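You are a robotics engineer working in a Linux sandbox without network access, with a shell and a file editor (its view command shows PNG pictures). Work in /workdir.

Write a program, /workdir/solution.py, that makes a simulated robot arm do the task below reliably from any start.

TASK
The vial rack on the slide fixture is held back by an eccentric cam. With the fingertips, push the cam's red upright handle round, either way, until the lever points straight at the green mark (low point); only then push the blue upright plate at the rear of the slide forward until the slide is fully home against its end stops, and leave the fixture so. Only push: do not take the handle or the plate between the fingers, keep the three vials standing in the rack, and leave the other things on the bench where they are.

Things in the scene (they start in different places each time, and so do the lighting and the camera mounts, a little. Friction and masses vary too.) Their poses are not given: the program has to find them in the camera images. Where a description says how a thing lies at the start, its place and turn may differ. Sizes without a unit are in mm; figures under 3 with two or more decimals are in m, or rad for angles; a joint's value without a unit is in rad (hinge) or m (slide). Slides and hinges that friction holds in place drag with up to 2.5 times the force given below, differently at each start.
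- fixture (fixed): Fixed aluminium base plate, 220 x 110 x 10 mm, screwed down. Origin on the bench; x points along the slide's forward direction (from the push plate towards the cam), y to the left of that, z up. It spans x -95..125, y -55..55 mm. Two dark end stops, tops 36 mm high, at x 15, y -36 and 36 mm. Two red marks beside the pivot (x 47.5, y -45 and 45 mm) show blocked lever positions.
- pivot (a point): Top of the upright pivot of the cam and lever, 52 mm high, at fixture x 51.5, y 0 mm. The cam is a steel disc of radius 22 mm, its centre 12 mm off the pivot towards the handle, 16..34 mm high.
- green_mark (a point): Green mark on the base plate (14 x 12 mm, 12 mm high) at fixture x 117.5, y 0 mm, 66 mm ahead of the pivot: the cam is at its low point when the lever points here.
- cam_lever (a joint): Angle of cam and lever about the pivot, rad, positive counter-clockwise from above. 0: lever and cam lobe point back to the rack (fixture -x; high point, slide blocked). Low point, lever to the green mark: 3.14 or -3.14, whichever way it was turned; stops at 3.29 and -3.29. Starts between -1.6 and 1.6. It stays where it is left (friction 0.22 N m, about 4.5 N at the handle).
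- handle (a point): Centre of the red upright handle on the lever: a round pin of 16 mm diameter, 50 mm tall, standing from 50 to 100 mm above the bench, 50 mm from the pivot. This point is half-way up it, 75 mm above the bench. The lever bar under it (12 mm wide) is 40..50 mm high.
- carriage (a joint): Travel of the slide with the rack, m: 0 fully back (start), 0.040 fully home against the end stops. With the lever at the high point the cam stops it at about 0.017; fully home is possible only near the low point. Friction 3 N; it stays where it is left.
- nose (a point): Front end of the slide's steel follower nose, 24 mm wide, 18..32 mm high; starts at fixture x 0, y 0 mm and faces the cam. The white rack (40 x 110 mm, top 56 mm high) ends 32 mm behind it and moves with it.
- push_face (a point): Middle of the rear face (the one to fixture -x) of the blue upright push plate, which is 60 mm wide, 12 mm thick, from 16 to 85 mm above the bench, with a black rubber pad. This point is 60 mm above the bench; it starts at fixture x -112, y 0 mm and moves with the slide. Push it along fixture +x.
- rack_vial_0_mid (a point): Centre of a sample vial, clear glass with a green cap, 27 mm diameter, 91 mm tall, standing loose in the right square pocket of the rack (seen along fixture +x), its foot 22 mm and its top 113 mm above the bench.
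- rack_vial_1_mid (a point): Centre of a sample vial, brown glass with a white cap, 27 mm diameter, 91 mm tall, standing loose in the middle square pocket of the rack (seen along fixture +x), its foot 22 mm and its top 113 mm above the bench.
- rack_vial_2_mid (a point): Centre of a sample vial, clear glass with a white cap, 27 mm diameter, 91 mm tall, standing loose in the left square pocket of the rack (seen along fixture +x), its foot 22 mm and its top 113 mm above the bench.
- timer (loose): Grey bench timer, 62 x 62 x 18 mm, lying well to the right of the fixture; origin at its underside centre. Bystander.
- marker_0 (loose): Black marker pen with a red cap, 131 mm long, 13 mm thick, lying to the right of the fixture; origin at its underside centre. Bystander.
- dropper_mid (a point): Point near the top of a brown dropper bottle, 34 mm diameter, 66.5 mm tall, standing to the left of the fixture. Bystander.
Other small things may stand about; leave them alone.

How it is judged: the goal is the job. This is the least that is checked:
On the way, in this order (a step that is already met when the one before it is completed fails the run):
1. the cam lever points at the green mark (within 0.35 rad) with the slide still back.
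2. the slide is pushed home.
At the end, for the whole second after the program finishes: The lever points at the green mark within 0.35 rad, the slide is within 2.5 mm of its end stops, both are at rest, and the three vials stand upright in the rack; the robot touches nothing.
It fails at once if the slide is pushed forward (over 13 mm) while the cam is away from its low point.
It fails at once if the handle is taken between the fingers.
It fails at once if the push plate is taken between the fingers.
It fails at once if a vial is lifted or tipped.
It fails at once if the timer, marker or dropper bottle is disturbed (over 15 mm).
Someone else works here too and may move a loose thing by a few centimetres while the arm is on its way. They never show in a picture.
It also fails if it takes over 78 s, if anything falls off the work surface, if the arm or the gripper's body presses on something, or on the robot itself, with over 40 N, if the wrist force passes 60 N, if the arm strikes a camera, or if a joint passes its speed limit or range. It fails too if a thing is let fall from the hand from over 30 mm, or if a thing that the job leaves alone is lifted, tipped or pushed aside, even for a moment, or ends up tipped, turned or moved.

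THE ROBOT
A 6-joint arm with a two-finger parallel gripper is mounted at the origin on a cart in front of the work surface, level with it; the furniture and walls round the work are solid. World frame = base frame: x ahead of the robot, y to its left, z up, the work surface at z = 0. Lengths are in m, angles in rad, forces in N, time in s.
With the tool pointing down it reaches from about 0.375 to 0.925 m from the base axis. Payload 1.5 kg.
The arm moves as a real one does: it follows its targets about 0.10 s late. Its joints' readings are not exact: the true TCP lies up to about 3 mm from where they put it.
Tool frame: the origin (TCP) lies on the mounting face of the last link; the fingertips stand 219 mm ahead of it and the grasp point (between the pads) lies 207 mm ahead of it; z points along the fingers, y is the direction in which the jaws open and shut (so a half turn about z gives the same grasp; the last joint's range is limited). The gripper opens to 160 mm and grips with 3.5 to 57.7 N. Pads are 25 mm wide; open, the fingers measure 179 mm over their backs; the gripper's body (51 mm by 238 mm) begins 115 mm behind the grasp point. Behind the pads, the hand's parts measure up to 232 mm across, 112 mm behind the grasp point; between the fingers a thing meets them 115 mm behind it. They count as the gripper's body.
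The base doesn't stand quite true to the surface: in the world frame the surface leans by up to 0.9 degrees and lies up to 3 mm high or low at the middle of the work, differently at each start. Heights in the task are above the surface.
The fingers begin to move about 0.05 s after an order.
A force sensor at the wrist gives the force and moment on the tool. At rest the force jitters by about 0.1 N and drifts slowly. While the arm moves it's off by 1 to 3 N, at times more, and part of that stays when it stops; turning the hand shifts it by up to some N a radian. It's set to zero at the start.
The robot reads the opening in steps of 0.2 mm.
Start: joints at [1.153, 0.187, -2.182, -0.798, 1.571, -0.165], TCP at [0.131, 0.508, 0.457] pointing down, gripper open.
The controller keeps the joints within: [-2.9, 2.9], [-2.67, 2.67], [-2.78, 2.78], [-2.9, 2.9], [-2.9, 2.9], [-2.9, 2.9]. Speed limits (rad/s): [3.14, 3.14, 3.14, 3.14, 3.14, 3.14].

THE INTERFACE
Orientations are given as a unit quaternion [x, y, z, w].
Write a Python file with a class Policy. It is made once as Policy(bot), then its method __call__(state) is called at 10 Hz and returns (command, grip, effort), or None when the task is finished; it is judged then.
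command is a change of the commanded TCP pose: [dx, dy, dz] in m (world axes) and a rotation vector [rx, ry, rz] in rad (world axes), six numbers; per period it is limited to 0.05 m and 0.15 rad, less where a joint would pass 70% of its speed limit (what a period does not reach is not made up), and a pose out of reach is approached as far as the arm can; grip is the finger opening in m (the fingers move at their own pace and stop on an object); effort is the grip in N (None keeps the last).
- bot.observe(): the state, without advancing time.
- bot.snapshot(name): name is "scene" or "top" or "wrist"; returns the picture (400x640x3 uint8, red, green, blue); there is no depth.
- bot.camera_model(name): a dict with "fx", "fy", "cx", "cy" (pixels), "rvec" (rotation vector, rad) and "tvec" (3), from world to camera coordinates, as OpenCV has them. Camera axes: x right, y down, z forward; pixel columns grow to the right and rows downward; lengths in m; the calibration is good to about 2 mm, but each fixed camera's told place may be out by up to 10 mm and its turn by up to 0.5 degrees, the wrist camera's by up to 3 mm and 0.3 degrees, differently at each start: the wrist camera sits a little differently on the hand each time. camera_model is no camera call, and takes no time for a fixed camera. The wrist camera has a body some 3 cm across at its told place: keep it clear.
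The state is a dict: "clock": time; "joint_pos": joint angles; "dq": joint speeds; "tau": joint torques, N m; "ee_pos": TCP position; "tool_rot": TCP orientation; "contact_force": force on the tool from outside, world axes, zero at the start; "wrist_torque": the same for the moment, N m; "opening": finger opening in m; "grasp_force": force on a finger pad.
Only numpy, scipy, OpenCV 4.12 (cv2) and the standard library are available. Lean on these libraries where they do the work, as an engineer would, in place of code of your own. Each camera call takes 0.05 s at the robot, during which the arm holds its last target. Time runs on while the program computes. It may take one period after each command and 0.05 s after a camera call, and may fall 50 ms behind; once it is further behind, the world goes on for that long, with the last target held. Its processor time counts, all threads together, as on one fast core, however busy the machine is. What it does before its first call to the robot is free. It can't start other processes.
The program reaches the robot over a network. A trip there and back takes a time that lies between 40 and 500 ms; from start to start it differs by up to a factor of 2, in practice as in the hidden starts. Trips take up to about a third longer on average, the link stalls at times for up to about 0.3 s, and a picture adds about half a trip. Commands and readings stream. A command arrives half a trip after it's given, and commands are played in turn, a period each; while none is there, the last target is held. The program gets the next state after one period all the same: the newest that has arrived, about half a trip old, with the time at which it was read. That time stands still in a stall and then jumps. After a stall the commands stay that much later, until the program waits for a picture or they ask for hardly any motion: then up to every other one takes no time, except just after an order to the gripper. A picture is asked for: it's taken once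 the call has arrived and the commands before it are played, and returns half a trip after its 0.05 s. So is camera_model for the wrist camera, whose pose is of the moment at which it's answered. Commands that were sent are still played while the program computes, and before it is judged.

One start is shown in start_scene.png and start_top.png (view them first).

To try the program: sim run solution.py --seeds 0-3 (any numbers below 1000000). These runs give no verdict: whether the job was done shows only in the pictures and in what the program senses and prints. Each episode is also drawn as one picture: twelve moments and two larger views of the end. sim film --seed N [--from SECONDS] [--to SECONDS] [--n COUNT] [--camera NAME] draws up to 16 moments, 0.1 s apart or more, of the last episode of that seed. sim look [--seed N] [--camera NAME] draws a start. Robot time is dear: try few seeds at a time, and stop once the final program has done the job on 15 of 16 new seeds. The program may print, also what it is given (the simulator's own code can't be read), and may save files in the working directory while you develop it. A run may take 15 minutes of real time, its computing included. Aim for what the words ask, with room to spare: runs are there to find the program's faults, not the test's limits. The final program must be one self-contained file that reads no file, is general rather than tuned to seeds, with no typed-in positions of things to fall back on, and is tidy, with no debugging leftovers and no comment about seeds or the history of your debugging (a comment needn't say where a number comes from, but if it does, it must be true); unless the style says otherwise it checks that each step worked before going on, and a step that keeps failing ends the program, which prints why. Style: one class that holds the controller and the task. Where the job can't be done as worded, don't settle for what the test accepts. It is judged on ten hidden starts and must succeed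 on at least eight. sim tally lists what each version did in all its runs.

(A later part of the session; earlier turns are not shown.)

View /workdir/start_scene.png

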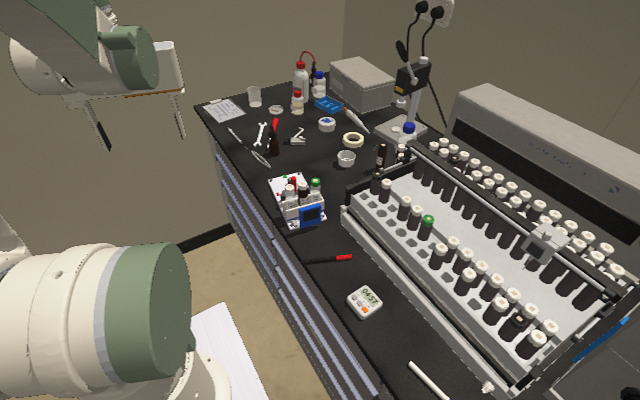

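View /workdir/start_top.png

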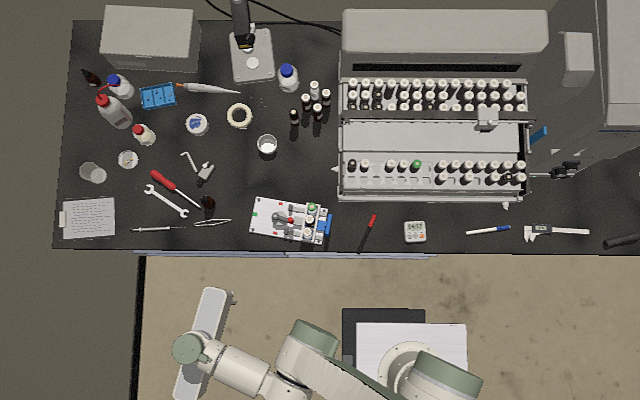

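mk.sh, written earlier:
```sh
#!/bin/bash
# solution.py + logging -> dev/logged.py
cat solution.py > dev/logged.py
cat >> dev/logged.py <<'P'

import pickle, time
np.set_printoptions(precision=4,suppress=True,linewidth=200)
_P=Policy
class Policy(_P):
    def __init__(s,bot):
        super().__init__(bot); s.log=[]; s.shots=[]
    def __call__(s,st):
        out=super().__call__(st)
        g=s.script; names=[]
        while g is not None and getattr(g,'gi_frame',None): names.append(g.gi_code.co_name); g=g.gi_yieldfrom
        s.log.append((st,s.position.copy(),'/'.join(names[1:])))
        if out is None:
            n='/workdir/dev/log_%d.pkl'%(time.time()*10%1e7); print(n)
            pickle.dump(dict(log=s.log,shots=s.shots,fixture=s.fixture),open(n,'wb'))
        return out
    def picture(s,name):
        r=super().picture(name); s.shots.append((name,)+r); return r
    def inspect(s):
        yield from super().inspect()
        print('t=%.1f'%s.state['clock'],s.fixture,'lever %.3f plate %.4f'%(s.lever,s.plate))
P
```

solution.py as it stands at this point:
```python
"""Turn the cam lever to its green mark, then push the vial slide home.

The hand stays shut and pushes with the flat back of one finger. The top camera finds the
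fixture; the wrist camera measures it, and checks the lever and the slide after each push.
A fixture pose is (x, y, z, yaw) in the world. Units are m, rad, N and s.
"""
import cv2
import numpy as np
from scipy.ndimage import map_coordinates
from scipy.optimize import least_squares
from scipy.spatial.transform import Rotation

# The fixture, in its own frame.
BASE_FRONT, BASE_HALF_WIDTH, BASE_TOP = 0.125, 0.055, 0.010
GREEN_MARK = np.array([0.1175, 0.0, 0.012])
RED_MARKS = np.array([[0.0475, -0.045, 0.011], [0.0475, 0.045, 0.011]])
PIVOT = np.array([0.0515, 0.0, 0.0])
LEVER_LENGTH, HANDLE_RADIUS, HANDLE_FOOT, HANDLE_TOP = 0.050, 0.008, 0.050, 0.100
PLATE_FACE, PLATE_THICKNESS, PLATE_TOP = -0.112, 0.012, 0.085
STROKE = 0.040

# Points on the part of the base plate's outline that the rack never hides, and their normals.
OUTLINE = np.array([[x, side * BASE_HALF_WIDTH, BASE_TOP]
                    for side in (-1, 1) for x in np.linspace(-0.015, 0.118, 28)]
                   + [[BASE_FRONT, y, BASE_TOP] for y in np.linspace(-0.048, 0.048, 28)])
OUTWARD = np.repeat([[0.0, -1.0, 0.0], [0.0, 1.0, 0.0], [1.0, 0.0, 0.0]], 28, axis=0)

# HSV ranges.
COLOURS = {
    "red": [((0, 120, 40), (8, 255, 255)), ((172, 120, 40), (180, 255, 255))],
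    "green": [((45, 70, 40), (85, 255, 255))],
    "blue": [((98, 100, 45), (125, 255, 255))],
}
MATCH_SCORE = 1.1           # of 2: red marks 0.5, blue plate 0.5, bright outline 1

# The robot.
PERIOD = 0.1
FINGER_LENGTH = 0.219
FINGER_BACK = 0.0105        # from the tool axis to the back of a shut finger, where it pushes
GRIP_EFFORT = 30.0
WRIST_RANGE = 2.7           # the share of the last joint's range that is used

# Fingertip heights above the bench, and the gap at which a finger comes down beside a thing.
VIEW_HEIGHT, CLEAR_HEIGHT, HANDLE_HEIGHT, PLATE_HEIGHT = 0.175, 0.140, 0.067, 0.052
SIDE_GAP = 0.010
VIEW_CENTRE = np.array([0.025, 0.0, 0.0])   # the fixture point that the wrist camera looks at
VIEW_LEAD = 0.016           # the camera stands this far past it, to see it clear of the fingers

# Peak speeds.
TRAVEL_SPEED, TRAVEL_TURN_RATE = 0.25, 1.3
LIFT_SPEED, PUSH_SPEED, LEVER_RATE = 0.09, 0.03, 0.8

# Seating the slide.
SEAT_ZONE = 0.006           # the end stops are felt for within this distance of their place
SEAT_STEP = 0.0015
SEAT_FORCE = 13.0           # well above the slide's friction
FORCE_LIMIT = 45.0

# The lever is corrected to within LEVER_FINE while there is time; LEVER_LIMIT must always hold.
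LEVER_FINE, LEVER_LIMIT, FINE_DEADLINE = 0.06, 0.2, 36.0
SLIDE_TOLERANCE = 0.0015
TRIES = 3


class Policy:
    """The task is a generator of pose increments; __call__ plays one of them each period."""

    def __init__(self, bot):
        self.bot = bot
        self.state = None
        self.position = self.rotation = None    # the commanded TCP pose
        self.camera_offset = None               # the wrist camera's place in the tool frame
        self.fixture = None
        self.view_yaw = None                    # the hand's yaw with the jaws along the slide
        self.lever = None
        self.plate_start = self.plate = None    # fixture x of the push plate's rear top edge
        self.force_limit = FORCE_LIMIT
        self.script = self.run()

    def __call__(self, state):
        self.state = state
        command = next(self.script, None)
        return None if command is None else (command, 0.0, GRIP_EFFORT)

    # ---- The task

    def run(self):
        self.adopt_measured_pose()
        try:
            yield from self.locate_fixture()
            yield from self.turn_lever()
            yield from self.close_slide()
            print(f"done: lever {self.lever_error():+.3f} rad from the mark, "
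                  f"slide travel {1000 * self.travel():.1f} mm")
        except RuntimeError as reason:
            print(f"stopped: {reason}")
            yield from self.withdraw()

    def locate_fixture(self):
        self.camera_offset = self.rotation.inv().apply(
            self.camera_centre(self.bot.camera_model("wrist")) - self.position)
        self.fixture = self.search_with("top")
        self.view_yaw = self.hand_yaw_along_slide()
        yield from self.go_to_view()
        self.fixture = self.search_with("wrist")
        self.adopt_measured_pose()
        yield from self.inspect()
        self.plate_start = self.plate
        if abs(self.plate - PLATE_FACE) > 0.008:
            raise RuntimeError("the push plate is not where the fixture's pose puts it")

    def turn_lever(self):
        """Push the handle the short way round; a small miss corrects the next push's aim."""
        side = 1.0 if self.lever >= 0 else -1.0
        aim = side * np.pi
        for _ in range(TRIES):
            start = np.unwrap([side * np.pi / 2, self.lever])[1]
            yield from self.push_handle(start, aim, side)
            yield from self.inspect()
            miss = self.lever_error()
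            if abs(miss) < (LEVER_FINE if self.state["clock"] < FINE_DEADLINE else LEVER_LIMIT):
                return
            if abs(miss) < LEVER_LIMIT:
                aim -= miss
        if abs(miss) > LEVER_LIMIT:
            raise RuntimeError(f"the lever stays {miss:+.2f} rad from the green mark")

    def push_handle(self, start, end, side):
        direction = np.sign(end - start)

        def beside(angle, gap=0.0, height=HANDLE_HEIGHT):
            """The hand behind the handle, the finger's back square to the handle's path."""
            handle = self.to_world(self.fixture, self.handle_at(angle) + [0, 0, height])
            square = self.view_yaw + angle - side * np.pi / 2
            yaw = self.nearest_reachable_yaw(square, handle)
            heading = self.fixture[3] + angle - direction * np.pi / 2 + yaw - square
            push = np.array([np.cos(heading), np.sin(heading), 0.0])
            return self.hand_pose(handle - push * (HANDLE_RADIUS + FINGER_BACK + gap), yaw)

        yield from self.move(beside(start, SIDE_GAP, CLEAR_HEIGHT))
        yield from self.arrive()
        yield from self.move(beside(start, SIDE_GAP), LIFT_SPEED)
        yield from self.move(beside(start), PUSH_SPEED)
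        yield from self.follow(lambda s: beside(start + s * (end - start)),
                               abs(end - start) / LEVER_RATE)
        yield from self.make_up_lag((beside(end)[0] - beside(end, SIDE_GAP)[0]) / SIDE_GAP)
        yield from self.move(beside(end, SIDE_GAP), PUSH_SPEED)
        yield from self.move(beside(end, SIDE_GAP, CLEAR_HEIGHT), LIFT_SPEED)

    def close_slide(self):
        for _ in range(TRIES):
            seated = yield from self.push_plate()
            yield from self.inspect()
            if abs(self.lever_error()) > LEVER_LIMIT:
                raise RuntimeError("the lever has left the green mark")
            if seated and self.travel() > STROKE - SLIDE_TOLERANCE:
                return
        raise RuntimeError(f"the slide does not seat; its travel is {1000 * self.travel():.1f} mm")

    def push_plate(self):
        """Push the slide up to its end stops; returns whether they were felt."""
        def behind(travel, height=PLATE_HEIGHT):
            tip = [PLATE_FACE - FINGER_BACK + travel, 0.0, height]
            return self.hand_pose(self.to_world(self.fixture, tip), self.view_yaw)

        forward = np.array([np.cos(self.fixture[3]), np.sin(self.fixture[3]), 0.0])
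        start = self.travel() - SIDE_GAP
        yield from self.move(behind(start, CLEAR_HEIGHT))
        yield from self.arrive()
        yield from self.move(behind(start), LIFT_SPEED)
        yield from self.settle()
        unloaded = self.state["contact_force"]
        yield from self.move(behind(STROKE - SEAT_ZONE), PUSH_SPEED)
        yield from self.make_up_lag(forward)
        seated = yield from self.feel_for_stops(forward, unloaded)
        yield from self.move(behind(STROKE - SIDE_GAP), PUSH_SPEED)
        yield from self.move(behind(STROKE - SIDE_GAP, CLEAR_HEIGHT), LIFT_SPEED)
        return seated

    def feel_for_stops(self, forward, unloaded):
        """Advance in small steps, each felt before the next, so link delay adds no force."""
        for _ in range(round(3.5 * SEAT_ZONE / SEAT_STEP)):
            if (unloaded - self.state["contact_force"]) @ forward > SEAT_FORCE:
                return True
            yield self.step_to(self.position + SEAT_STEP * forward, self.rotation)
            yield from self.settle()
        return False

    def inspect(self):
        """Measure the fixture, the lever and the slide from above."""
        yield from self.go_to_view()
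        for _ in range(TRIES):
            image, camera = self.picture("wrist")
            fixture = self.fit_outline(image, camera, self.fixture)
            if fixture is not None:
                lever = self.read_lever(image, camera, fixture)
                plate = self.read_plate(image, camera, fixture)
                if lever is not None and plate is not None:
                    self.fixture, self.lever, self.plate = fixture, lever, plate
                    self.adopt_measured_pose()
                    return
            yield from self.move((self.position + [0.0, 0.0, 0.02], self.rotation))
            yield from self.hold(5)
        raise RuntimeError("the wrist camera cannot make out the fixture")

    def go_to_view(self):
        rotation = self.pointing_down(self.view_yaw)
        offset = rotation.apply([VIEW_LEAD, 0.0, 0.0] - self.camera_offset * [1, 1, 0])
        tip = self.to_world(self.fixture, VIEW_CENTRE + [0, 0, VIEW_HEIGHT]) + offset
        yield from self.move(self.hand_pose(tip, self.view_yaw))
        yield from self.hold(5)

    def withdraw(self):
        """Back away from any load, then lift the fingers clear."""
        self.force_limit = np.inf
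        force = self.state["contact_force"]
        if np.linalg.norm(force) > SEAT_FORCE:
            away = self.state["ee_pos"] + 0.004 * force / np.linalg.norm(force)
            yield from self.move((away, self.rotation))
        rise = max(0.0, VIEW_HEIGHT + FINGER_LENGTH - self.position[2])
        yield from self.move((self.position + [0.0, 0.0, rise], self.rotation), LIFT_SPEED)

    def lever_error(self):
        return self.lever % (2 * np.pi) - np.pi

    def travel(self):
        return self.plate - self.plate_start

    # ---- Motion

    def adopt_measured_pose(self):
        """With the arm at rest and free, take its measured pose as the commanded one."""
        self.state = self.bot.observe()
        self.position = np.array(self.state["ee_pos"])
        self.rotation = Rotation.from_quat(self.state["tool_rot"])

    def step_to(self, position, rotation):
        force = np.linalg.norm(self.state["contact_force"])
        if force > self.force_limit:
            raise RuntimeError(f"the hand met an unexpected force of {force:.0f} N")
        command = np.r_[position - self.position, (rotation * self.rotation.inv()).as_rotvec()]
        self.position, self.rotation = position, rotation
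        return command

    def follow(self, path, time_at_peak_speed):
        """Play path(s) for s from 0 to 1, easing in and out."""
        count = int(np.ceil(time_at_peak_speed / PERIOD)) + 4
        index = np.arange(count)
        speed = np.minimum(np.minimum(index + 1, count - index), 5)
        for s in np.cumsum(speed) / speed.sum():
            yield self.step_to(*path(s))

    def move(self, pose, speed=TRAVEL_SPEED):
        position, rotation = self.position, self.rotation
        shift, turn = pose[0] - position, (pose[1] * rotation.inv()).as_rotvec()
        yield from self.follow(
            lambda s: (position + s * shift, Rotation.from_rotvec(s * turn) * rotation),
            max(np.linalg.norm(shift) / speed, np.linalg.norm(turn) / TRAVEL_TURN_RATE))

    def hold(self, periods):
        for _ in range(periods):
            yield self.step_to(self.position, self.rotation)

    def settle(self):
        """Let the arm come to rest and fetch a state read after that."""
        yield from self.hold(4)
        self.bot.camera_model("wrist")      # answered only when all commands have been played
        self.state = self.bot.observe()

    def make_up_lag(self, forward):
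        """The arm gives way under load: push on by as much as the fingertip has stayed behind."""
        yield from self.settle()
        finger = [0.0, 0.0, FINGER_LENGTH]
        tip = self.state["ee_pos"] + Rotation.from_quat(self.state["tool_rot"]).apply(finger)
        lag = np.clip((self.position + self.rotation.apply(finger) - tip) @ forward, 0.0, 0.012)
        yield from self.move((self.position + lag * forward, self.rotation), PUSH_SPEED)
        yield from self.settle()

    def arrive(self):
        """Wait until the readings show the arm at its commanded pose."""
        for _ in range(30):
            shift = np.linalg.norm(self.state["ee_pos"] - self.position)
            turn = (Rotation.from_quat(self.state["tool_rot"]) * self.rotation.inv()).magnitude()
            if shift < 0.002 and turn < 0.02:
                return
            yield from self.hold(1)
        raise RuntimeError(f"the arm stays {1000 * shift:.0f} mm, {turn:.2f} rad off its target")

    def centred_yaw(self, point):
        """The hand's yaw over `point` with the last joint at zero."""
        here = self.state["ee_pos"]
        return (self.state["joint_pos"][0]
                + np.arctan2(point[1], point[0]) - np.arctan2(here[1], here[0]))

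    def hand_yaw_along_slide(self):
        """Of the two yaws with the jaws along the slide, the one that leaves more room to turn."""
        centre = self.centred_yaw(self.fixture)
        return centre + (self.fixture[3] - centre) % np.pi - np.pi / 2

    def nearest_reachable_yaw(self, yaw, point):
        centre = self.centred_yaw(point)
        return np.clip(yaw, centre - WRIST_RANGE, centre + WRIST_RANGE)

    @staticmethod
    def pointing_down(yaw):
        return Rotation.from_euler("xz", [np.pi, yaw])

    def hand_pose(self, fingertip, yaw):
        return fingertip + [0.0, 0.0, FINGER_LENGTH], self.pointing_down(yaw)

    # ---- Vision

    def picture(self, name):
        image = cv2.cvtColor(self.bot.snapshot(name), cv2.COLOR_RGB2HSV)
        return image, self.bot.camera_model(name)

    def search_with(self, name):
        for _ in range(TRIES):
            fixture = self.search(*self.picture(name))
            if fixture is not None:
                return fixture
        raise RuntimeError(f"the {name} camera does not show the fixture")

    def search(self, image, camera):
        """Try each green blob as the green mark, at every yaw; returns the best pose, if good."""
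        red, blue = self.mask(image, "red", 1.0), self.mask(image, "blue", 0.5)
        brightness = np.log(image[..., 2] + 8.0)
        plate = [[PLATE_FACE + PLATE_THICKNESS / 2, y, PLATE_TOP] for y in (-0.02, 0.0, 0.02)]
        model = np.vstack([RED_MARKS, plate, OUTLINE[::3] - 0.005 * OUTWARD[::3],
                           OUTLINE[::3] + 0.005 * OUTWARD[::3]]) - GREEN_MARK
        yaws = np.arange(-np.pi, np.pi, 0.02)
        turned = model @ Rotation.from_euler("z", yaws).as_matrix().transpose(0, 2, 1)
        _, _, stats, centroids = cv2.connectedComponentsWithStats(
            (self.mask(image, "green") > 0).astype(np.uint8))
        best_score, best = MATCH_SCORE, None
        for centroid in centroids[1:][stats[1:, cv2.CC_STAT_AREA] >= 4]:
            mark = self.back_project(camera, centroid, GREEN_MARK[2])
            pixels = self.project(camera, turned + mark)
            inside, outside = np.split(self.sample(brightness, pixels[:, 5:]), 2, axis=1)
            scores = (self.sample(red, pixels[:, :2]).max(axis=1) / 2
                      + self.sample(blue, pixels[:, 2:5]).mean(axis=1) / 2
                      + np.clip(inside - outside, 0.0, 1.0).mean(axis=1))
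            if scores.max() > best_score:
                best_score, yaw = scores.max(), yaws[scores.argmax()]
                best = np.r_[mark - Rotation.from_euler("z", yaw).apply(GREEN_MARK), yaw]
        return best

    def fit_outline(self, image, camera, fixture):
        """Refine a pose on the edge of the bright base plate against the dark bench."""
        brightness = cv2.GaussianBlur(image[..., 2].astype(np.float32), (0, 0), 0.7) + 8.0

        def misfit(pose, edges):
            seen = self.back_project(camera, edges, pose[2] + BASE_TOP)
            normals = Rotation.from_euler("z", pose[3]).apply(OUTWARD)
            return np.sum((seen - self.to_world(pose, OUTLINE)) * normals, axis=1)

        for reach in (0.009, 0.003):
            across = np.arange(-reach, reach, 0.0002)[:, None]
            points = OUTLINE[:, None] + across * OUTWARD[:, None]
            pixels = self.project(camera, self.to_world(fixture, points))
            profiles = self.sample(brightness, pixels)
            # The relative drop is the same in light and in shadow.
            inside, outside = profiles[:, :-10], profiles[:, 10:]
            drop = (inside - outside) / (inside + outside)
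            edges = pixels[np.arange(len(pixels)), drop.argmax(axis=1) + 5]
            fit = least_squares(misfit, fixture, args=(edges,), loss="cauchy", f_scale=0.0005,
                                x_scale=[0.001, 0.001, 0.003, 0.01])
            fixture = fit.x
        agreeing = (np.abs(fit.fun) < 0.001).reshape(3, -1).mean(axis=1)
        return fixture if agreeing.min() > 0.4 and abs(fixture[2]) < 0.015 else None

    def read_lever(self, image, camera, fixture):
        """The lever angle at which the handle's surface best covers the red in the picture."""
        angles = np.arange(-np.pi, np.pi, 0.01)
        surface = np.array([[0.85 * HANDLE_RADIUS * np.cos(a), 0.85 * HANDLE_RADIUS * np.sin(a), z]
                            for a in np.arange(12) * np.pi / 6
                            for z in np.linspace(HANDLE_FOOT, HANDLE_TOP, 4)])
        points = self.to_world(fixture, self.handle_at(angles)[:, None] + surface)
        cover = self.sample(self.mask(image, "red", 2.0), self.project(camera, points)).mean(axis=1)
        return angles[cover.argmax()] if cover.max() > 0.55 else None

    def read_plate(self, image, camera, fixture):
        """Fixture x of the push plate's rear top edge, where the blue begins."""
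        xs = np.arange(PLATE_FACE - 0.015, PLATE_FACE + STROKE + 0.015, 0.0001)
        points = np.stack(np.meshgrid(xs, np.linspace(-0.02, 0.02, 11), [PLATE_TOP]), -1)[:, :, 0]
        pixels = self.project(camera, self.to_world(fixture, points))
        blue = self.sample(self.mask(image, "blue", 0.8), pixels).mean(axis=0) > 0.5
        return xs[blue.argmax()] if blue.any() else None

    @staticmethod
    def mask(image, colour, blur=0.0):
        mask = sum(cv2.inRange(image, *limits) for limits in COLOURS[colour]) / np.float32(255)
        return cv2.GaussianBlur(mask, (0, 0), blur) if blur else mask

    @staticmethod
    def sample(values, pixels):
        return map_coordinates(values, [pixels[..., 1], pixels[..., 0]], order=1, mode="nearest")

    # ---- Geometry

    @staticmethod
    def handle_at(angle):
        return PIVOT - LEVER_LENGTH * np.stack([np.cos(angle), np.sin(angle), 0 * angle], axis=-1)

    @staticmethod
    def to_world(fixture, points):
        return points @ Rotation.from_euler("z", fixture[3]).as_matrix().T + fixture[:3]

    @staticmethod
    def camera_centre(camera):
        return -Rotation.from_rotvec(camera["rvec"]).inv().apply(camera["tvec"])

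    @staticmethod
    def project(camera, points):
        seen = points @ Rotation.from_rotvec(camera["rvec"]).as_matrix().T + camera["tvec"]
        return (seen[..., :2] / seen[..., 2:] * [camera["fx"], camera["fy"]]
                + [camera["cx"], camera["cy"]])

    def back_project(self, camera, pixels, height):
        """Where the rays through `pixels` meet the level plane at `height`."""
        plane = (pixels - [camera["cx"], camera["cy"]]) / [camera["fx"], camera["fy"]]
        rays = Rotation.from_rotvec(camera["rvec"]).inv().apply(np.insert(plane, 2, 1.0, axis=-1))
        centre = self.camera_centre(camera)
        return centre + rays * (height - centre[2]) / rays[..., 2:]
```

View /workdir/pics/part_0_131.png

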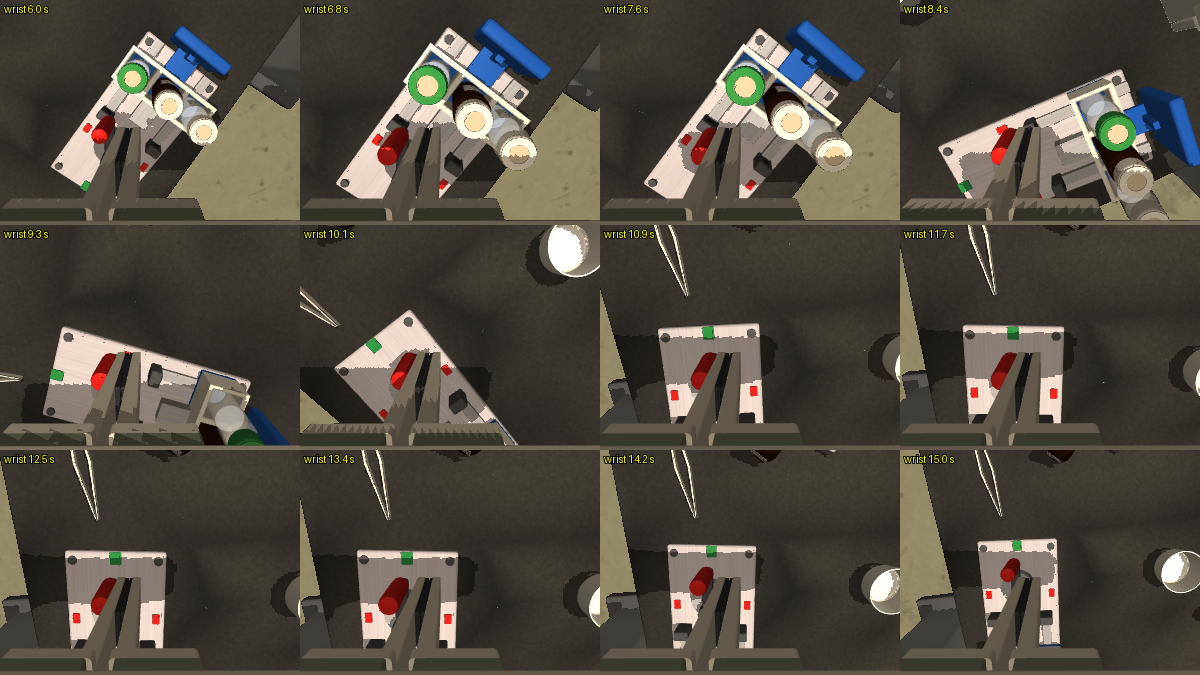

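```bash
cd /workdir; sed -i 's/= 0.175, 0.140, 0.067, 0.052/= 0.175, 0.140, 0.072, 0.054/; s/abs(fixture\[2\]) < 0.015/abs(fixture[2]) < 0.02/' solution.py; bash dev/mk.sh
for k in under over; do cp dev/logged.py dev/inj_$k.py; done
cat >> dev/inj_under.py <<'E'
    n=0; m=0
    def push_handle(s,a,b,side):
        s.n+=1
        yield from super().push_handle(a,b-side*(0.6 if s.n==1 else 0.13),side)
    def feel_for_stops(s,f,u):
        s.m+=1
        if s.m==1: return True
        return (yield from super().feel_for_stops(f,u))
E
cat >> dev/inj_over.py <<'E'
    def push_handle(s,a,b,side):
        yield from super().push_handle(a,b+side*0.12,side)
E
sim run dev/inj_under.py --seeds 107; sim run dev/inj_over.py --seeds 101
```

```text
seed 107: ran (64.4 s, 0.05 s of it while the program computed)
  peaks (forces smoothed over 0.04 s; joint_speed as a share of its limit): {'wrist_N': 16.79, 'joint_speed': 0.45}
  printed:
    t=4.1 [ 0.4583  0.3536 -0.0057  1.3534] lever -0.032 plate -0.1122
    t=17.2 [ 0.4585  0.3535 -0.0058  1.3562] lever -2.502 plate -0.1123
    t=27.9 [ 0.4583  0.3534 -0.0064  1.3553] lever -2.972 plate -0.1125
    t=38.7 [ 0.4584  0.3533 -0.0061  1.3547] lever 3.138 plate -0.1123
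    t=49.3 [ 0.4586  0.3539 -0.0062  1.3552] lever 3.138 plate -0.0806
    t=63.0 [ 0.4586  0.3538 -0.0061  1.3558] lever 3.138 plate -0.0722
    done: lever -0.003 rad from the mark, slide travel 40.0 mm
    /workdir/dev/log_2249121.pkl
seed 107 drawn, picture: /workdir/pics/film_9_107.png
1 run
seed 101: ran (34.48 s)
  peaks (forces smoothed over 0.04 s; joint_speed as a share of its limit): {'wrist_N': 21.26, 'joint_speed': 0.46}
  printed:
    t=4.2 [ 0.4693  0.3428 -0.0052  1.2771] lever -0.682 plate -0.1120
    t=17.8 [ 0.4692  0.3426 -0.0055  1.2767] lever 3.108 plate -0.1119
    t=33.1 [ 0.4697  0.3431 -0.0049  1.2759] lever 3.108 plate -0.0719
    done: lever -0.033 rad from the mark, slide travel 40.1 mm
    /workdir/dev/log_2249475.pkl
seed 101 drawn, picture: /workdir/pics/film_10_101.png
1 run
```

```bash
cd /workdir; sed -i 's/side\*0.12/side*0.21/' dev/inj_over.py; sim run dev/inj_over.py --seeds 101; cat solution.py
```

```text
seed 101: ran (56.38 s)
  peaks (forces smoothed over 0.04 s; joint_speed as a share of its limit): {'wrist_N': 22.78, 'joint_speed': 0.46}
  printed:
    t=4.2 [ 0.4693  0.3428 -0.0052  1.2771] lever -0.682 plate -0.1120
    t=18.0 [ 0.4693  0.3426 -0.0054  1.2768] lever 3.018 plate -0.1119
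    t=28.9 [ 0.4693  0.3429 -0.0053  1.2775] lever 3.068 plate -0.1120
    t=39.8 [ 0.4693  0.3429 -0.0054  1.2777] lever -3.122 plate -0.1120
    t=55.0 [ 0.4696  0.343  -0.0052  1.2774] lever -3.122 plate -0.0718
    done: lever +0.020 rad from the mark, slide travel 40.2 mm
    /workdir/dev/log_2250253.pkl
seed 101 drawn, picture: /workdir/pics/film_11_101.png
1 run
"""Turn the cam lever to its green mark, then push the vial slide home.

The hand stays shut and pushes with the flat back of one finger. The top camera finds the
fixture; the wrist camera measures it, and checks the lever and the slide after each push.
A fixture pose is (x, y, z, yaw) in the world. Units are m, rad, N and s.
"""
import cv2
import numpy as np
from scipy.ndimage import map_coordinates
from scipy.optimize import least_squares
from scipy.spatial.transform import Rotation

# The fixture, in its own frame.
BASE_FRONT, BASE_HALF_WIDTH, BASE_TOP = 0.125, 0.055, 0.010
GREEN_MARK = np.array([0.1175, 0.0, 0.012])
RED_MARKS = np.array([[0.0475, -0.045, 0.011], [0.0475, 0.045, 0.011]])
PIVOT = np.array([0.0515, 0.0, 0.0])
LEVER_LENGTH, HANDLE_RADIUS, HANDLE_FOOT, HANDLE_TOP = 0.050, 0.008, 0.050, 0.100
PLATE_FACE, PLATE_THICKNESS, PLATE_TOP = -0.112, 0.012, 0.085
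STROKE = 0.040

# Points on the part of the base plate's outline that the rack never hides, and their normals.
OUTLINE = np.array([[x, side * BASE_HALF_WIDTH, BASE_TOP]
                    for side in (-1, 1) for x in np.linspace(-0.015, 0.118, 28)]
                   + [[BASE_FRONT, y, BASE_TOP] for y in np.linspace(-0.048, 0.048, 28)])
OUTWARD = np.repeat([[0.0, -1.0, 0.0], [0.0, 1.0, 0.0], [1.0, 0.0, 0.0]], 28, axis=0)

# HSV ranges.
COLOURS = {
    "red": [((0, 120, 40), (8, 255, 255)), ((172, 120, 40), (180, 255, 255))],
    "green": [((45, 70, 40), (85, 255, 255))],
    "blue": [((98, 100, 45), (125, 255, 255))],
}
MATCH_SCORE = 1.1           # of 2: red marks 0.5, blue plate 0.5, bright outline 1

# The robot.
PERIOD = 0.1
FINGER_LENGTH = 0.219
FINGER_BACK = 0.0105        # from the tool axis to the back of a shut finger, where it pushes
GRIP_EFFORT = 30.0
WRIST_RANGE = 2.7           # the share of the last joint's range that is used

# Fingertip heights above the bench, and the gap at which a finger comes down beside a thing.
VIEW_HEIGHT, CLEAR_HEIGHT, HANDLE_HEIGHT, PLATE_HEIGHT = 0.175, 0.140, 0.072, 0.054
SIDE_GAP = 0.010
VIEW_CENTRE = np.array([0.025, 0.0, 0.0])   # the fixture point that the wrist camera looks at
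VIEW_LEAD = 0.016           # the camera stands this far past it, to see it clear of the fingers

# Peak speeds.
TRAVEL_SPEED, TRAVEL_TURN_RATE = 0.25, 1.3
LIFT_SPEED, PUSH_SPEED, LEVER_RATE = 0.09, 0.03, 0.8

# Seating the slide.
SEAT_ZONE = 0.006           # the end stops are felt for within this distance of their place
SEAT_STEP = 0.0015
SEAT_FORCE = 13.0           # well above the slide's friction
FORCE_LIMIT = 45.0

# The lever is corrected to within LEVER_FINE while there is time; LEVER_LIMIT must always hold.
LEVER_FINE, LEVER_LIMIT, FINE_DEADLINE = 0.06, 0.2, 36.0
SLIDE_TOLERANCE = 0.0015
TRIES = 3


class Policy:
    """The task is a generator of pose increments; __call__ plays one of them each period."""

    def __init__(self, bot):
        self.bot = bot
        self.state = None
        self.position = self.rotation = None    # the commanded TCP pose
        self.camera_offset = None               # the wrist camera's place in the tool frame
        self.fixture = None
        self.view_yaw = None                    # the hand's yaw with the jaws along the slide
        self.lever = None
        self.plate_start = self.plate = None    # fixture x of the push plate's rear top edge
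        self.force_limit = FORCE_LIMIT
        self.script = self.run()

    def __call__(self, state):
        self.state = state
        command = next(self.script, None)
        return None if command is None else (command, 0.0, GRIP_EFFORT)

    # ---- The task

    def run(self):
        self.adopt_measured_pose()
        try:
            yield from self.locate_fixture()
            yield from self.turn_lever()
            yield from self.close_slide()
            print(f"done: lever {self.lever_error():+.3f} rad from the mark, "
                  f"slide travel {1000 * self.travel():.1f} mm")
        except RuntimeError as reason:
            print(f"stopped: {reason}")
            yield from self.withdraw()

    def locate_fixture(self):
        self.camera_offset = self.rotation.inv().apply(
            self.camera_centre(self.bot.camera_model("wrist")) - self.position)
        self.fixture = self.search_with("top")
        self.view_yaw = self.hand_yaw_along_slide()
        yield from self.go_to_view()
        self.fixture = self.search_with("wrist")
        self.adopt_measured_pose()
        yield from self.inspect()
        self.plate_start = self.plate
        if abs(self.plate - PLATE_FACE) > 0.008:
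            raise RuntimeError("the push plate is not where the fixture's pose puts it")

    def turn_lever(self):
        """Push the handle the short way round; a small miss corrects the next push's aim."""
        side = 1.0 if self.lever >= 0 else -1.0
        aim = side * np.pi
        for _ in range(TRIES):
            start = np.unwrap([side * np.pi / 2, self.lever])[1]
            yield from self.push_handle(start, aim, side)
            yield from self.inspect()
            miss = self.lever_error()
            if abs(miss) < (LEVER_FINE if self.state["clock"] < FINE_DEADLINE else LEVER_LIMIT):
                return
            if abs(miss) < LEVER_LIMIT:
                aim -= miss
        if abs(miss) > LEVER_LIMIT:
            raise RuntimeError(f"the lever stays {miss:+.2f} rad from the green mark")

    def push_handle(self, start, end, side):
        direction = np.sign(end - start)

        def beside(angle, gap=0.0, height=HANDLE_HEIGHT):
            """The hand behind the handle, the finger's back square to the handle's path."""
            handle = self.to_world(self.fixture, self.handle_at(angle) + [0, 0, height])
            square = self.view_yaw + angle - side * np.pi / 2
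            yaw = self.nearest_reachable_yaw(square, handle)
            heading = self.fixture[3] + angle - direction * np.pi / 2 + yaw - square
            push = np.array([np.cos(heading), np.sin(heading), 0.0])
            return self.hand_pose(handle - push * (HANDLE_RADIUS + FINGER_BACK + gap), yaw)

        yield from self.move(beside(start, SIDE_GAP, CLEAR_HEIGHT))
        yield from self.arrive()
        yield from self.move(beside(start, SIDE_GAP), LIFT_SPEED)
        yield from self.move(beside(start), PUSH_SPEED)
        yield from self.follow(lambda s: beside(start + s * (end - start)),
                               abs(end - start) / LEVER_RATE)
        yield from self.make_up_lag((beside(end)[0] - beside(end, SIDE_GAP)[0]) / SIDE_GAP)
        yield from self.move(beside(end, SIDE_GAP), PUSH_SPEED)
        yield from self.move(beside(end, SIDE_GAP, CLEAR_HEIGHT), LIFT_SPEED)

    def close_slide(self):
        for _ in range(TRIES):
            seated = yield from self.push_plate()
            yield from self.inspect()
            if abs(self.lever_error()) > LEVER_LIMIT:
                raise RuntimeError("the lever has left the green mark")
            if seated and self.travel() > STROKE - SLIDE_TOLERANCE:
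                return
        raise RuntimeError(f"the slide does not seat; its travel is {1000 * self.travel():.1f} mm")

    def push_plate(self):
        """Push the slide up to its end stops; returns whether they were felt."""
        def behind(travel, height=PLATE_HEIGHT):
            tip = [PLATE_FACE - FINGER_BACK + travel, 0.0, height]
            return self.hand_pose(self.to_world(self.fixture, tip), self.view_yaw)

        forward = np.array([np.cos(self.fixture[3]), np.sin(self.fixture[3]), 0.0])
        start = self.travel() - SIDE_GAP
        yield from self.move(behind(start, CLEAR_HEIGHT))
        yield from self.arrive()
        yield from self.move(behind(start), LIFT_SPEED)
        yield from self.settle()
        unloaded = self.state["contact_force"]
        yield from self.move(behind(STROKE - SEAT_ZONE), PUSH_SPEED)
        yield from self.make_up_lag(forward)
        seated = yield from self.feel_for_stops(forward, unloaded)
        yield from self.move(behind(STROKE - SIDE_GAP), PUSH_SPEED)
        yield from self.move(behind(STROKE - SIDE_GAP, CLEAR_HEIGHT), LIFT_SPEED)
        return seated

    def feel_for_stops(self, forward, unloaded):
        """Advance in small steps, each felt before the next, so link delay adds no force."""
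        for _ in range(round(3.5 * SEAT_ZONE / SEAT_STEP)):
            if (unloaded - self.state["contact_force"]) @ forward > SEAT_FORCE:
                return True
            yield self.step_to(self.position + SEAT_STEP * forward, self.rotation)
            yield from self.settle()
        return False

    def inspect(self):
        """Measure the fixture, the lever and the slide from above."""
        yield from self.go_to_view()
        for _ in range(TRIES):
            image, camera = self.picture("wrist")
            fixture = self.fit_outline(image, camera, self.fixture)
            if fixture is not None:
                lever = self.read_lever(image, camera, fixture)
                plate = self.read_plate(image, camera, fixture)
                if lever is not None and plate is not None:
                    self.fixture, self.lever, self.plate = fixture, lever, plate
                    self.adopt_measured_pose()
                    return
            yield from self.move((self.position + [0.0, 0.0, 0.02], self.rotation))
            yield from self.hold(5)
        raise RuntimeError("the wrist camera cannot make out the fixture")

    def go_to_view(self):
        rotation = self.pointing_down(self.view_yaw)
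        offset = rotation.apply([VIEW_LEAD, 0.0, 0.0] - self.camera_offset * [1, 1, 0])
        tip = self.to_world(self.fixture, VIEW_CENTRE + [0, 0, VIEW_HEIGHT]) + offset
        yield from self.move(self.hand_pose(tip, self.view_yaw))
        yield from self.hold(5)

    def withdraw(self):
        """Back away from any load, then lift the fingers clear."""
        self.force_limit = np.inf
        force = self.state["contact_force"]
        if np.linalg.norm(force) > SEAT_FORCE:
            away = self.state["ee_pos"] + 0.004 * force / np.linalg.norm(force)
            yield from self.move((away, self.rotation))
        rise = max(0.0, VIEW_HEIGHT + FINGER_LENGTH - self.position[2])
        yield from self.move((self.position + [0.0, 0.0, rise], self.rotation), LIFT_SPEED)

    def lever_error(self):
        return self.lever % (2 * np.pi) - np.pi

    def travel(self):
        return self.plate - self.plate_start

    # ---- Motion

    def adopt_measured_pose(self):
        """With the arm at rest and free, take its measured pose as the commanded one."""
        self.state = self.bot.observe()
        self.position = np.array(self.state["ee_pos"])
        self.rotation = Rotation.from_quat(self.state["tool_rot"])

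    def step_to(self, position, rotation):
        force = np.linalg.norm(self.state["contact_force"])
        if force > self.force_limit:
            raise RuntimeError(f"the hand met an unexpected force of {force:.0f} N")
        command = np.r_[position - self.position, (rotation * self.rotation.inv()).as_rotvec()]
        self.position, self.rotation = position, rotation
        return command

    def follow(self, path, time_at_peak_speed):
        """Play path(s) for s from 0 to 1, easing in and out."""
        count = int(np.ceil(time_at_peak_speed / PERIOD)) + 4
        index = np.arange(count)
        speed = np.minimum(np.minimum(index + 1, count - index), 5)
        for s in np.cumsum(speed) / speed.sum():
            yield self.step_to(*path(s))

    def move(self, pose, speed=TRAVEL_SPEED):
        position, rotation = self.position, self.rotation
        shift, turn = pose[0] - position, (pose[1] * rotation.inv()).as_rotvec()
        yield from self.follow(
            lambda s: (position + s * shift, Rotation.from_rotvec(s * turn) * rotation),
            max(np.linalg.norm(shift) / speed, np.linalg.norm(turn) / TRAVEL_TURN_RATE))

    def hold(self, periods):
        for _ in range(periods):
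            yield self.step_to(self.position, self.rotation)

    def settle(self):
        """Let the arm come to rest and fetch a state read after that."""
        yield from self.hold(4)
        self.bot.camera_model("wrist")      # answered only when all commands have been played
        self.state = self.bot.observe()

    def make_up_lag(self, forward):
        """The arm gives way under load: push on by as much as the fingertip has stayed behind."""
        yield from self.settle()
        finger = [0.0, 0.0, FINGER_LENGTH]
        tip = self.state["ee_pos"] + Rotation.from_quat(self.state["tool_rot"]).apply(finger)
        lag = np.clip((self.position + self.rotation.apply(finger) - tip) @ forward, 0.0, 0.012)
        yield from self.move((self.position + lag * forward, self.rotation), PUSH_SPEED)
        yield from self.settle()

    def arrive(self):
        """Wait until the readings show the arm at its commanded pose."""
        for _ in range(30):
            shift = np.linalg.norm(self.state["ee_pos"] - self.position)
            turn = (Rotation.from_quat(self.state["tool_rot"]) * self.rotation.inv()).magnitude()
            if shift < 0.002 and turn < 0.02:
                return
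            yield from self.hold(1)
        raise RuntimeError(f"the arm stays {1000 * shift:.0f} mm, {turn:.2f} rad off its target")

    def centred_yaw(self, point):
        """The hand's yaw over `point` with the last joint at zero."""
        here = self.state["ee_pos"]
        return (self.state["joint_pos"][0]
                + np.arctan2(point[1], point[0]) - np.arctan2(here[1], here[0]))

    def hand_yaw_along_slide(self):
        """Of the two yaws with the jaws along the slide, the one that leaves more room to turn."""
        centre = self.centred_yaw(self.fixture)
        return centre + (self.fixture[3] - centre) % np.pi - np.pi / 2

    def nearest_reachable_yaw(self, yaw, point):
        centre = self.centred_yaw(point)
        return np.clip(yaw, centre - WRIST_RANGE, centre + WRIST_RANGE)

    @staticmethod
    def pointing_down(yaw):
        return Rotation.from_euler("xz", [np.pi, yaw])

    def hand_pose(self, fingertip, yaw):
        return fingertip + [0.0, 0.0, FINGER_LENGTH], self.pointing_down(yaw)

    # ---- Vision

    def picture(self, name):
        image = cv2.cvtColor(self.bot.snapshot(name), cv2.COLOR_RGB2HSV)
        return image, self.bot.camera_model(name)

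    def search_with(self, name):
        for _ in range(TRIES):
            fixture = self.search(*self.picture(name))
            if fixture is not None:
                return fixture
        raise RuntimeError(f"the {name} camera does not show the fixture")

    def search(self, image, camera):
        """Try each green blob as the green mark, at every yaw; returns the best pose, if good."""
        red, blue = self.mask(image, "red", 1.0), self.mask(image, "blue", 0.5)
        brightness = np.log(image[..., 2] + 8.0)
        plate = [[PLATE_FACE + PLATE_THICKNESS / 2, y, PLATE_TOP] for y in (-0.02, 0.0, 0.02)]
        model = np.vstack([RED_MARKS, plate, OUTLINE[::3] - 0.005 * OUTWARD[::3],
                           OUTLINE[::3] + 0.005 * OUTWARD[::3]]) - GREEN_MARK
        yaws = np.arange(-np.pi, np.pi, 0.02)
        turned = model @ Rotation.from_euler("z", yaws).as_matrix().transpose(0, 2, 1)
        _, _, stats, centroids = cv2.connectedComponentsWithStats(
            (self.mask(image, "green") > 0).astype(np.uint8))
        best_score, best = MATCH_SCORE, None
        for centroid in centroids[1:][stats[1:, cv2.CC_STAT_AREA] >= 4]:
            mark = self.back_project(camera, centroid, GREEN_MARK[2])
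            pixels = self.project(camera, turned + mark)
            inside, outside = np.split(self.sample(brightness, pixels[:, 5:]), 2, axis=1)
            scores = (self.sample(red, pixels[:, :2]).max(axis=1) / 2
                      + self.sample(blue, pixels[:, 2:5]).mean(axis=1) / 2
                      + np.clip(inside - outside, 0.0, 1.0).mean(axis=1))
            if scores.max() > best_score:
                best_score, yaw = scores.max(), yaws[scores.argmax()]
                best = np.r_[mark - Rotation.from_euler("z", yaw).apply(GREEN_MARK), yaw]
        return best

    def fit_outline(self, image, camera, fixture):
        """Refine a pose on the edge of the bright base plate against the dark bench."""
        brightness = cv2.GaussianBlur(image[..., 2].astype(np.float32), (0, 0), 0.7) + 8.0

        def misfit(pose, edges):
            seen = self.back_project(camera, edges, pose[2] + BASE_TOP)
            normals = Rotation.from_euler("z", pose[3]).apply(OUTWARD)
            return np.sum((seen - self.to_world(pose, OUTLINE)) * normals, axis=1)

        for reach in (0.009, 0.003):
            across = np.arange(-reach, reach, 0.0002)[:, None]
            points = OUTLINE[:, None] + across * OUTWARD[:, None]
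            pixels = self.project(camera, self.to_world(fixture, points))
            profiles = self.sample(brightness, pixels)
            # The relative drop is the same in light and in shadow.
            inside, outside = profiles[:, :-10], profiles[:, 10:]
            drop = (inside - outside) / (inside + outside)
            edges = pixels[np.arange(len(pixels)), drop.argmax(axis=1) + 5]
            fit = least_squares(misfit, fixture, args=(edges,), loss="cauchy", f_scale=0.0005,
                                x_scale=[0.001, 0.001, 0.003, 0.01])
            fixture = fit.x
        agreeing = (np.abs(fit.fun) < 0.001).reshape(3, -1).mean(axis=1)
        return fixture if agreeing.min() > 0.4 and abs(fixture[2]) < 0.02 else None

    def read_lever(self, image, camera, fixture):
        """The lever angle at which the handle's surface best covers the red in the picture."""
        angles = np.arange(-np.pi, np.pi, 0.01)
        surface = np.array([[0.85 * HANDLE_RADIUS * np.cos(a), 0.85 * HANDLE_RADIUS * np.sin(a), z]
                            for a in np.arange(12) * np.pi / 6
                            for z in np.linspace(HANDLE_FOOT, HANDLE_TOP, 4)])
        points = self.to_world(fixture, self.handle_at(angles)[:, None] + surface)
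        cover = self.sample(self.mask(image, "red", 2.0), self.project(camera, points)).mean(axis=1)
        return angles[cover.argmax()] if cover.max() > 0.55 else None

    def read_plate(self, image, camera, fixture):
        """Fixture x of the push plate's rear top edge, where the blue begins."""
        xs = np.arange(PLATE_FACE - 0.015, PLATE_FACE + STROKE + 0.015, 0.0001)
        points = np.stack(np.meshgrid(xs, np.linspace(-0.02, 0.02, 11), [PLATE_TOP]), -1)[:, :, 0]
        pixels = self.project(camera, self.to_world(fixture, points))
        blue = self.sample(self.mask(image, "blue", 0.8), pixels).mean(axis=0) > 0.5
        return xs[blue.argmax()] if blue.any() else None

    @staticmethod
    def mask(image, colour, blur=0.0):
        mask = sum(cv2.inRange(image, *limits) for limits in COLOURS[colour]) / np.float32(255)
        return cv2.GaussianBlur(mask, (0, 0), blur) if blur else mask

    @staticmethod
    def sample(values, pixels):
        return map_coordinates(values, [pixels[..., 1], pixels[..., 0]], order=1, mode="nearest")

    # ---- Geometry

    @staticmethod
    def handle_at(angle):
        return PIVOT - LEVER_LENGTH * np.stack([np.cos(angle), np.sin(angle), 0 * angle], axis=-1)

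    @staticmethod
    def to_world(fixture, points):
        return points @ Rotation.from_euler("z", fixture[3]).as_matrix().T + fixture[:3]

    @staticmethod
    def camera_centre(camera):
        return -Rotation.from_rotvec(camera["rvec"]).inv().apply(camera["tvec"])

    @staticmethod
    def project(camera, points):
        seen = points @ Rotation.from_rotvec(camera["rvec"]).as_matrix().T + camera["tvec"]
        return (seen[..., :2] / seen[..., 2:] * [camera["fx"], camera["fy"]]
                + [camera["cx"], camera["cy"]])

    def back_project(self, camera, pixels, height):
        """Where the rays through `pixels` meet the level plane at `height`."""
        plane = (pixels - [camera["cx"], camera["cy"]]) / [camera["fx"], camera["fy"]]
        rays = Rotation.from_rotvec(camera["rvec"]).inv().apply(np.insert(plane, 2, 1.0, axis=-1))
        centre = self.camera_centre(camera)
        return centre + rays * (height - centre[2]) / rays[..., 2:]
```

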